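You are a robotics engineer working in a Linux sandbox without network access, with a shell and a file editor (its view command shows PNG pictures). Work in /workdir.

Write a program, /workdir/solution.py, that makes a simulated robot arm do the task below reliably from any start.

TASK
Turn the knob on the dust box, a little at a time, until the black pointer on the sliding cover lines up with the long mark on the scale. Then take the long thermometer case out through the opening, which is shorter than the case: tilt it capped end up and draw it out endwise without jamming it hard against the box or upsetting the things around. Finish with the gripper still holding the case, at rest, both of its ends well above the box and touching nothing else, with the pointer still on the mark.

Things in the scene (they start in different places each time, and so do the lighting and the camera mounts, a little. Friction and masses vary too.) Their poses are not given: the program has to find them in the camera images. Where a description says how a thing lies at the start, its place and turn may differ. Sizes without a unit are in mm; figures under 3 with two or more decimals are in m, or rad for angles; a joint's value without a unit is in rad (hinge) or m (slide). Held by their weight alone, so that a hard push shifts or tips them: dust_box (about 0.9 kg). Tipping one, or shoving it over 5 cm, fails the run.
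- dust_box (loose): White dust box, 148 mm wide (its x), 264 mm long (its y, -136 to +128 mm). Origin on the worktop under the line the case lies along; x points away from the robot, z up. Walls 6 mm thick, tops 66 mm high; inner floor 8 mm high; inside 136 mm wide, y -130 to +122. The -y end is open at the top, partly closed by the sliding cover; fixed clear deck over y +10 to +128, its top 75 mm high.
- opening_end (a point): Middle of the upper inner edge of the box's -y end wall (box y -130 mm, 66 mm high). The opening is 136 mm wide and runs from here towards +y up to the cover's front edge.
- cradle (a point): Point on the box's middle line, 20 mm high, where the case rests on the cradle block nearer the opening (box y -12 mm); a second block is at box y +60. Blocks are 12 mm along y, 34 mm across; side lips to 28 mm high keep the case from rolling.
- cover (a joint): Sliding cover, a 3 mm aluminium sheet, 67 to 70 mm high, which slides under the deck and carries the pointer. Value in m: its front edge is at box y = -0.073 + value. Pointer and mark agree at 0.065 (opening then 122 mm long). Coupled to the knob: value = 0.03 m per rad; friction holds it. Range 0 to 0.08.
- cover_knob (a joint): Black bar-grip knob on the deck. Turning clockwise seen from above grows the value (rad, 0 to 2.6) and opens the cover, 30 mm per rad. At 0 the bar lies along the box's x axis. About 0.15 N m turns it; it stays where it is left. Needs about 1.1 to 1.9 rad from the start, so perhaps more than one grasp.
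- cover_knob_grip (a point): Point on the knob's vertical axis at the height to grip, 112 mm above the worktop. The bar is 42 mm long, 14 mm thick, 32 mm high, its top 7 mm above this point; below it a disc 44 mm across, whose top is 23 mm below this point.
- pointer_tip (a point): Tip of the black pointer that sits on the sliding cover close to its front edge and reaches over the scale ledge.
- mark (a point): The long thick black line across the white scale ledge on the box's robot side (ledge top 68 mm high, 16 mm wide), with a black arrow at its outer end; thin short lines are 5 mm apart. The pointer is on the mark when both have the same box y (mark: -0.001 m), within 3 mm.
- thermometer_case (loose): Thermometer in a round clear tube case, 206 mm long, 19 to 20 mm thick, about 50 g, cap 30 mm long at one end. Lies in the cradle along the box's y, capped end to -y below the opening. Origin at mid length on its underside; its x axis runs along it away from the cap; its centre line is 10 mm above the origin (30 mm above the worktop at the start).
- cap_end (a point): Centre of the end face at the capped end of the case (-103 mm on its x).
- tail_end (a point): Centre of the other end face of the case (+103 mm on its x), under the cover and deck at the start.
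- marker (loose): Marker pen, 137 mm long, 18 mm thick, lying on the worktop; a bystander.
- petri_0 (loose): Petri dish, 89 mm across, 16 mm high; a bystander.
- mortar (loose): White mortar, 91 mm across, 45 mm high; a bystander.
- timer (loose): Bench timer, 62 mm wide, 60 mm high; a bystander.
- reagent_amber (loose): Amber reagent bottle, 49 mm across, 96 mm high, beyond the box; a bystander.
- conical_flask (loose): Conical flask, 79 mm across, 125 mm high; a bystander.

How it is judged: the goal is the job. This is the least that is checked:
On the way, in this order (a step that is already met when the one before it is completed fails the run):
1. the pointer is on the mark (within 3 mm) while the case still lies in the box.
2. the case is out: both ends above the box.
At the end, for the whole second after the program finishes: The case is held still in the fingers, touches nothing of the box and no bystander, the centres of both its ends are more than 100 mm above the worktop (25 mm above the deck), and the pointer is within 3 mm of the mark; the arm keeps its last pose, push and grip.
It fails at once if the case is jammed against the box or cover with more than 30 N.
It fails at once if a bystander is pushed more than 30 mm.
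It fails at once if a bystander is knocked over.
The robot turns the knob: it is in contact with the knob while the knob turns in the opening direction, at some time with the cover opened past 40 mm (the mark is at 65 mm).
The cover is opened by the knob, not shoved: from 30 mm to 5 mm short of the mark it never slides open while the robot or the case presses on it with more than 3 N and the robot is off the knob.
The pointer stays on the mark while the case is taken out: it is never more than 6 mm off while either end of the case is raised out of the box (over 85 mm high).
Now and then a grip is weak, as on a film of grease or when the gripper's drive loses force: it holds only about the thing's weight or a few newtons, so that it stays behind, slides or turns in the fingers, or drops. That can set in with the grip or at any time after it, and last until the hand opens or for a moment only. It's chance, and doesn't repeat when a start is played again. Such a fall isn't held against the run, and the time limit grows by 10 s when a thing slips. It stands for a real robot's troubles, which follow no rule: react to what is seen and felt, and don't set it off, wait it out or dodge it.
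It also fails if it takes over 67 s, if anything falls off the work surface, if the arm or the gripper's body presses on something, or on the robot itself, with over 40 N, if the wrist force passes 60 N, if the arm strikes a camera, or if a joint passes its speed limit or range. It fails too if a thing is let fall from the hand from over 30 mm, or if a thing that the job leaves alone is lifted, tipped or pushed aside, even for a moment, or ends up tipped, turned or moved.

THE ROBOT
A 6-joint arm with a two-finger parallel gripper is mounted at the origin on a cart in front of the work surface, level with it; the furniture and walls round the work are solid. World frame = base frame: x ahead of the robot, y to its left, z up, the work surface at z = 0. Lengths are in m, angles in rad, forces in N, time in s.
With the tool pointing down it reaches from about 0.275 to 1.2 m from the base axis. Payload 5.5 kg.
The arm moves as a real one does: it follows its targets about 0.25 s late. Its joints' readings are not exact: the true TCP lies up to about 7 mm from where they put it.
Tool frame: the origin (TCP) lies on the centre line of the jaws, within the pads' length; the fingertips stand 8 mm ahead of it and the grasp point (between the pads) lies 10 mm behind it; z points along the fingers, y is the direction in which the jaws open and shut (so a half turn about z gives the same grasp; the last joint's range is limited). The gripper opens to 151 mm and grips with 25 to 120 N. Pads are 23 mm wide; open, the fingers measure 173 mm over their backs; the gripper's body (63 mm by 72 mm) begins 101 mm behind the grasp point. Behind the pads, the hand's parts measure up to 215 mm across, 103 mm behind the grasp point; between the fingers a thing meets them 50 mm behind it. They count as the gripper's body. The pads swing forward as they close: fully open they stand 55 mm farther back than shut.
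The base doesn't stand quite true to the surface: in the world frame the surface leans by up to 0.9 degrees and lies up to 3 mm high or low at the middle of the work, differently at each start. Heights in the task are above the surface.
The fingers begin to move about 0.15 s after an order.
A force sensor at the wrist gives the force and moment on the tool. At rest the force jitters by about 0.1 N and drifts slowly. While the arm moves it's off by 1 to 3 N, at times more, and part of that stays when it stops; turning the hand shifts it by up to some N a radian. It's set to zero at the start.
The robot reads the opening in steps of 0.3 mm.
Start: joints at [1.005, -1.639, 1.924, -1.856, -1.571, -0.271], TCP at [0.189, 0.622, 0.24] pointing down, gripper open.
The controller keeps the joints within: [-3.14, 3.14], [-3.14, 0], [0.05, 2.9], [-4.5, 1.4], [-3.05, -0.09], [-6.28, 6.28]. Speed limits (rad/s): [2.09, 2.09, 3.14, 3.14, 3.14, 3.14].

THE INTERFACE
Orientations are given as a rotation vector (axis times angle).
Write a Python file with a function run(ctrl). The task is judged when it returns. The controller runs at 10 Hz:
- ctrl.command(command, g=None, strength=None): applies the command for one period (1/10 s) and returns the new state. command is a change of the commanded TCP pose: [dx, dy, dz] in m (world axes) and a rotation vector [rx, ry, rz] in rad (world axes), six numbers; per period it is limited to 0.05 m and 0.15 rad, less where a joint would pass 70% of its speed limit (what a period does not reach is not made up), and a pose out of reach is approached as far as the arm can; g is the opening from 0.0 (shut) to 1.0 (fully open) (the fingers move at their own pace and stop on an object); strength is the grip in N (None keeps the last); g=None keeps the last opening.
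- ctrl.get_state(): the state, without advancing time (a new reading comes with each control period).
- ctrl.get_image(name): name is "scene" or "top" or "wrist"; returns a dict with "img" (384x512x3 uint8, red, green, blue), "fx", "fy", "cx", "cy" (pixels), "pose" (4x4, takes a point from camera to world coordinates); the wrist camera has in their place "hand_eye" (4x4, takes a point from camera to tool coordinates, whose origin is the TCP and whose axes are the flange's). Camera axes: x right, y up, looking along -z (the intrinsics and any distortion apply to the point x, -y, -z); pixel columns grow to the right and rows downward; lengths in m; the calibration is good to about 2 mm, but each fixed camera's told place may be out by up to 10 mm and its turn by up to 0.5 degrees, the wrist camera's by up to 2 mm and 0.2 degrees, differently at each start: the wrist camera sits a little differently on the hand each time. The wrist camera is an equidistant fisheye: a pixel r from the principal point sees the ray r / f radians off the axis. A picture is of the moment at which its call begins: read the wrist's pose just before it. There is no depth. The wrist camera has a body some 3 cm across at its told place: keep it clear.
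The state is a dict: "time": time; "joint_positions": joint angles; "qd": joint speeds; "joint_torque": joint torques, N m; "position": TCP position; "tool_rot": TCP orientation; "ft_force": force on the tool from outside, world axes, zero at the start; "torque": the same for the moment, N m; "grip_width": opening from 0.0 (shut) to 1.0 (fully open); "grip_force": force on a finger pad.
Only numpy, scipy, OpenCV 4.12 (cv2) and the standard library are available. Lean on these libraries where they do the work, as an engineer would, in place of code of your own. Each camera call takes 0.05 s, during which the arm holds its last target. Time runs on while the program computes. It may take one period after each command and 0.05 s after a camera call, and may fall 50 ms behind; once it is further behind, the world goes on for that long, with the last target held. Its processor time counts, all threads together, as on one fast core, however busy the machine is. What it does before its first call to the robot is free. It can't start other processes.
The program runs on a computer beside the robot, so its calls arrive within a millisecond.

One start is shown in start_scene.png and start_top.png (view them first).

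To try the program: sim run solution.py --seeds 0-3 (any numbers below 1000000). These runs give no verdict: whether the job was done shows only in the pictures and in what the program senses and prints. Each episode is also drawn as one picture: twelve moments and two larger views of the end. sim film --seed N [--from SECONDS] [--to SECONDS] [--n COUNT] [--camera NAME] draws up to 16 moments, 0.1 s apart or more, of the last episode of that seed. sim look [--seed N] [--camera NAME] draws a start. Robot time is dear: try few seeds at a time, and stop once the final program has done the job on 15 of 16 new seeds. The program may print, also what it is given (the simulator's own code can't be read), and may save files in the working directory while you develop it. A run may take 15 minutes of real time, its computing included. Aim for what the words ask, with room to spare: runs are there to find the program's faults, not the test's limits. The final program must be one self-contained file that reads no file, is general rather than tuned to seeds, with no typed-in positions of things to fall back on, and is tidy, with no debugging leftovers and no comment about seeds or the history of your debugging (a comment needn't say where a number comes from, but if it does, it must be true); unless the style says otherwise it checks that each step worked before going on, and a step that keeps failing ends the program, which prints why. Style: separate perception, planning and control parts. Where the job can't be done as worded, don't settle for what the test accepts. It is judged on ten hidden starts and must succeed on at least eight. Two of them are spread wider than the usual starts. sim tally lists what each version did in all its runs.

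View /workdir/start_scene.png

View /workdir/start_top.png

```bash
cd /workdir; ls -la; sim --help; nproc; python3 -c "import cv2,scipy,numpy;print(cv2.__version__,scipy.__version__,numpy.__version__)"
```

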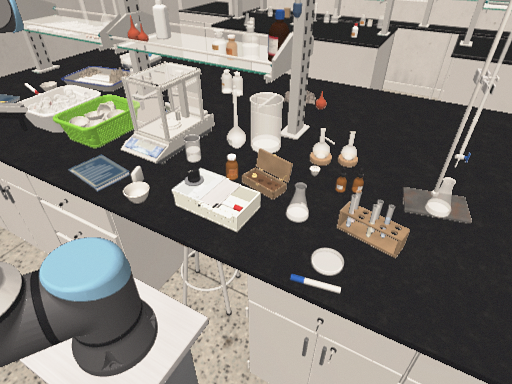

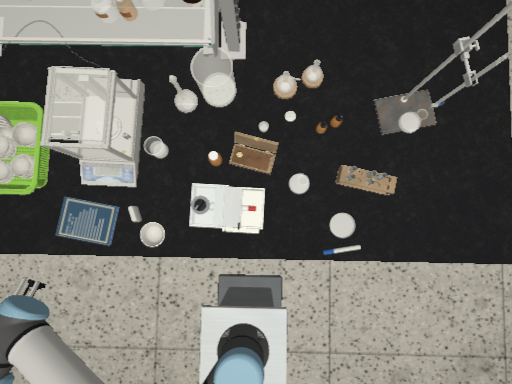

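```text
total 612
drwxr-xr-x  3 agent agent   4096 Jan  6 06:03 .
drwxr-xr-x 23 root  root    4096 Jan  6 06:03 ..
drwxr-xr-x  2 agent agent   4096 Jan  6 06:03 pics
-rw-r--r--  1 agent agent 340302 Jan  1  1970 start_scene.png
-rw-r--r--  1 agent agent 270037 Jan  1  1970 start_top.png
usage: sim [-h] {run,look,film,tally} ...

positional arguments:
  {run,look,film,tally}

options:
  -h, --help            show this help message and exit
4
4.12.0 1.16.1 2.3.5
```

```bash
cd /workdir; sim run --help; sim look --help; sim film --help; ls pics; python3 -c "
import cv2
for n,(x,y) in (('top',(228,208)),('scene',(217,198))):
    im=cv2.imread(f'start_{n}.png'); print(im.shape)
    cv2.imwrite(f'pics/z_{n}.png',cv2.resize(im[y-55:y+55,x-70:x+70],None,fx=7,fy=7,interpolation=cv2.INTER_CUBIC))
"
```

View /workdir/pics/z_top.png

View /workdir/pics/z_scene.png

```text
usage: sim run [-h] [--seeds SEEDS] [--film] program

positional arguments:
  program

options:
  -h, --help     show this help message and exit
  --seeds SEEDS
  --film
usage: sim look [-h] [--seed SEED] [--camera CAMERA]

options:
  -h, --help       show this help message and exit
  --seed SEED
  --camera CAMERA
usage: sim film [-h] [--seed SEED] [--from START] [--to STOP] [--n N]
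                [--camera CAMERA]

options:
  -h, --help       show this help message and exit
  --seed SEED
  --from START
  --to STOP
  --n N
  --camera CAMERA
(384, 512, 3)
(384, 512, 3)
```

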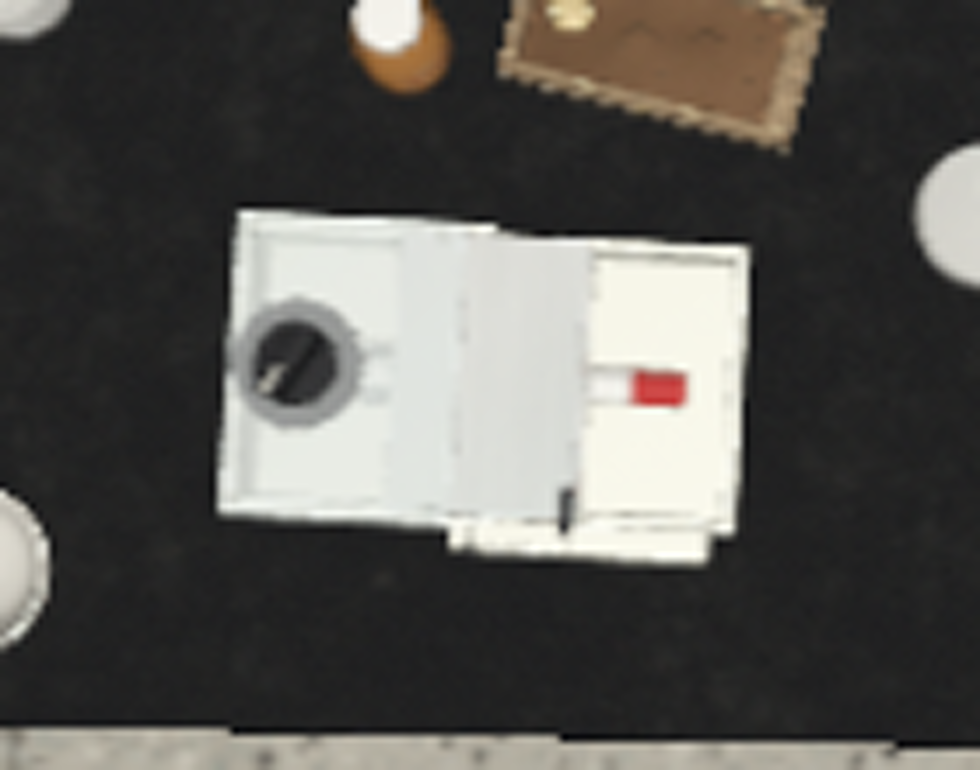

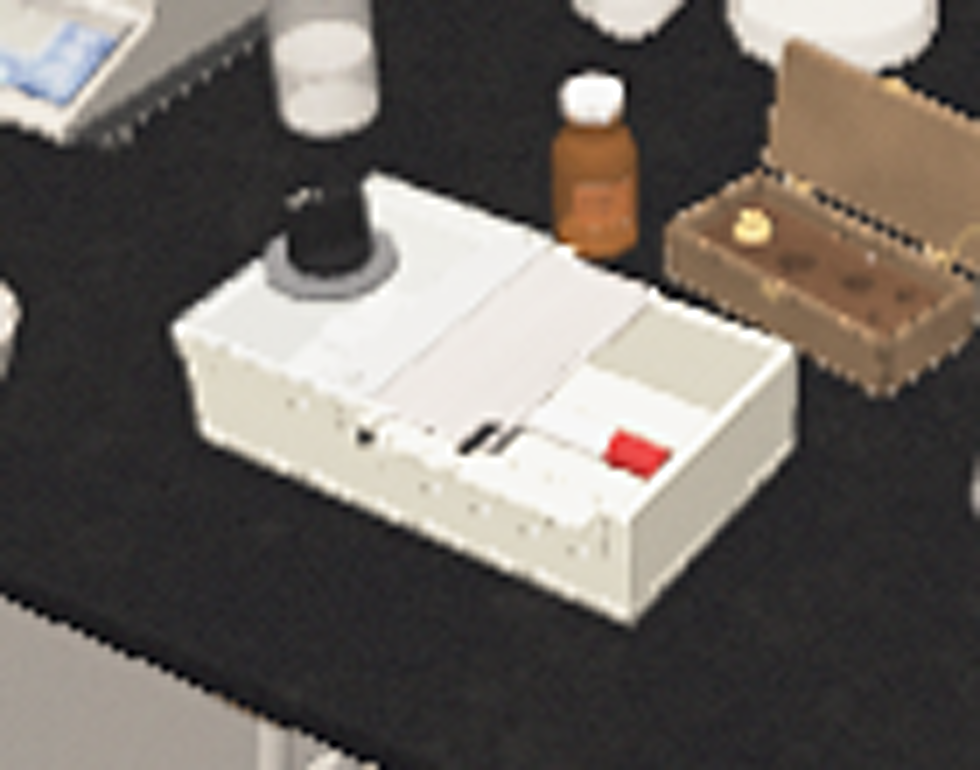

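```bash
cd /workdir; for s in 0 1 2 3 4 5 6 7 8; do sim look --seed $s --camera top; done; sim look --seed 0 --camera wrist; ls pics
```

```text
picture: /workdir/pics/look_1.png
picture: /workdir/pics/look_2.png
picture: /workdir/pics/look_3.png
picture: /workdir/pics/look_4.png
picture: /workdir/pics/look_5.png
picture: /workdir/pics/look_6.png
picture: /workdir/pics/look_7.png
picture: /workdir/pics/look_8.png
picture: /workdir/pics/look_9.png
picture: /workdir/pics/look_10.png
look_1.png
look_10.png
look_2.png
look_3.png
look_4.png
look_5.png
look_6.png
look_7.png
look_8.png
look_9.png
z_scene.png
z_top.png
```

```bash
cd /workdir; python3 -c "
import cv2,numpy as np
ims=[cv2.imread(f'pics/look_{i}.png') for i in range(1,10)]
print(ims[0].shape)
cv2.imwrite('pics/m.png',np.vstack([np.hstack(ims[i:i+3]) for i in (0,3,6)]))
"
```

View /workdir/pics/m.png

View /workdir/pics/look_10.png

```text
(384, 512, 3)
```

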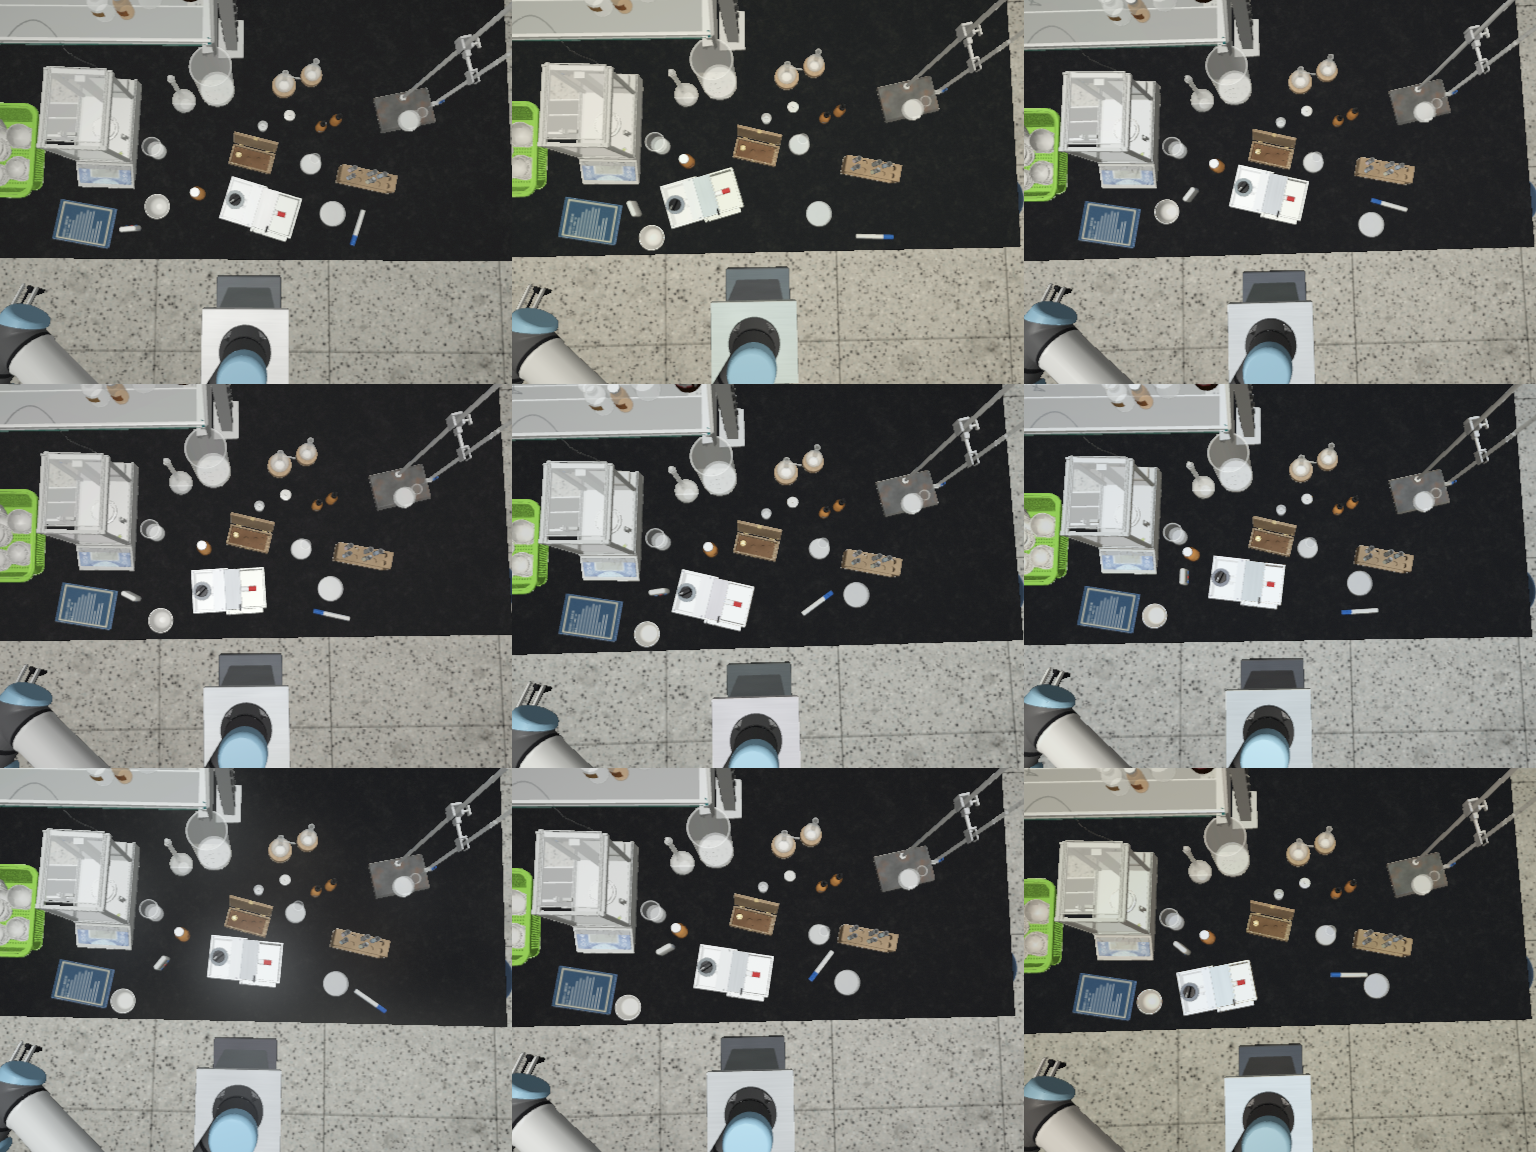

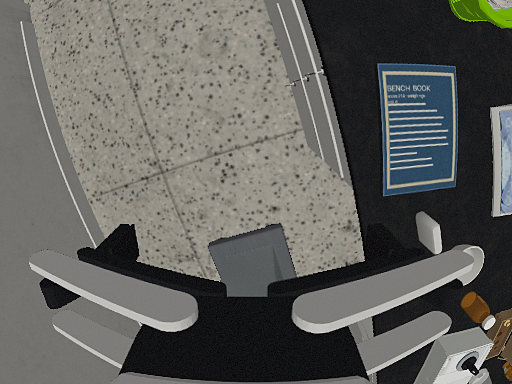

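```bash
cd /workdir; mkdir -p data; cat > p0.py <<'E'
import numpy as np, pickle
def run(ctrl):
    np.set_printoptions(precision=4,suppress=True)
    s=ctrl.get_state(); print(s)
    d={}
    for n in ('top','scene','wrist'):
        d[n]=ctrl.get_image(n); print(n,{k:v for k,v in d[n].items() if k!='img'})
    pickle.dump(d,open('data/p0.pkl','wb'))
E
sim run p0.py --seeds 0
```

```text
seed 0: ran (1.45 s)
  peaks (forces smoothed over 0.04 s; joint_speed as a share of its limit): {'wrist_N': 0.04, 'joint_speed': 0.0}
  printed:
    {'time': 0.0, 'joint_positions': array([ 1.005 , -1.6387,  1.9242, -1.8563, -1.5708, -0.271 ]), 'qd': array([ 0.0006, -0.0002, -0.0011, -0.0009, -0.0011, -0.    ]), 'joint_torque': array([  0.0474, -41.2126, -46.9495,  -4.51  ,  -0.0212,   0.0099]), 'position': array([0.1889, 0.622 , 0.24  ]), 'tool_rot': array([ 2.5236,  1.8711, -0.    ]), 'ft_force': array([0., 0., 0.]), 'torque': array([-0.    , -0.0005,  0.0003]), 'grip_force': 0.0, 'grip_width': 0.9990716180371354}
    top {'fx': 372.64531485487925, 'fy': 372.64531485487925, 'cx': 256.0233775167675, 'cy': 191.62088557890013, 'pose': array([[-0.0002,  0.997 , -0.0772,  0.4795],
           [-1.    , -0.0007, -0.007 , -0.0471],
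           [-0.007 ,  0.0772,  0.997 ,  1.4076],
           [ 0.    ,  0.    ,  0.    ,  1.    ]])}
    scene {'fx': 339.1800964964168, 'fy': 339.1800964964168, 'cx': 254.36540106238516, 'cy': 191.82884938948115, 'pose': array([[ 0.4906,  0.5445, -0.6803, -0.2015],
           [-0.8706,  0.2729, -0.4094, -0.5247],
           [-0.0373,  0.7931,  0.6079,  0.7679],
           [ 0.    ,  0.    ,  0.    ,  1.    ]])}
    wrist {'fx': 297.3186396354542, 'fy': 297.3186396354542, 'cx': 257.30209049384484, 'cy': 197.26966210490386, 'hand_eye': array([[-0.0001,  0.9516,  0.3072,  0.0836],
           [ 1.    , -0.0001,  0.0007,  0.0044],
           [ 0.0007,  0.3072, -0.9516, -0.2155],
           [ 0.    ,  0.    ,  0.    ,  1.    ]])}
1 run
```

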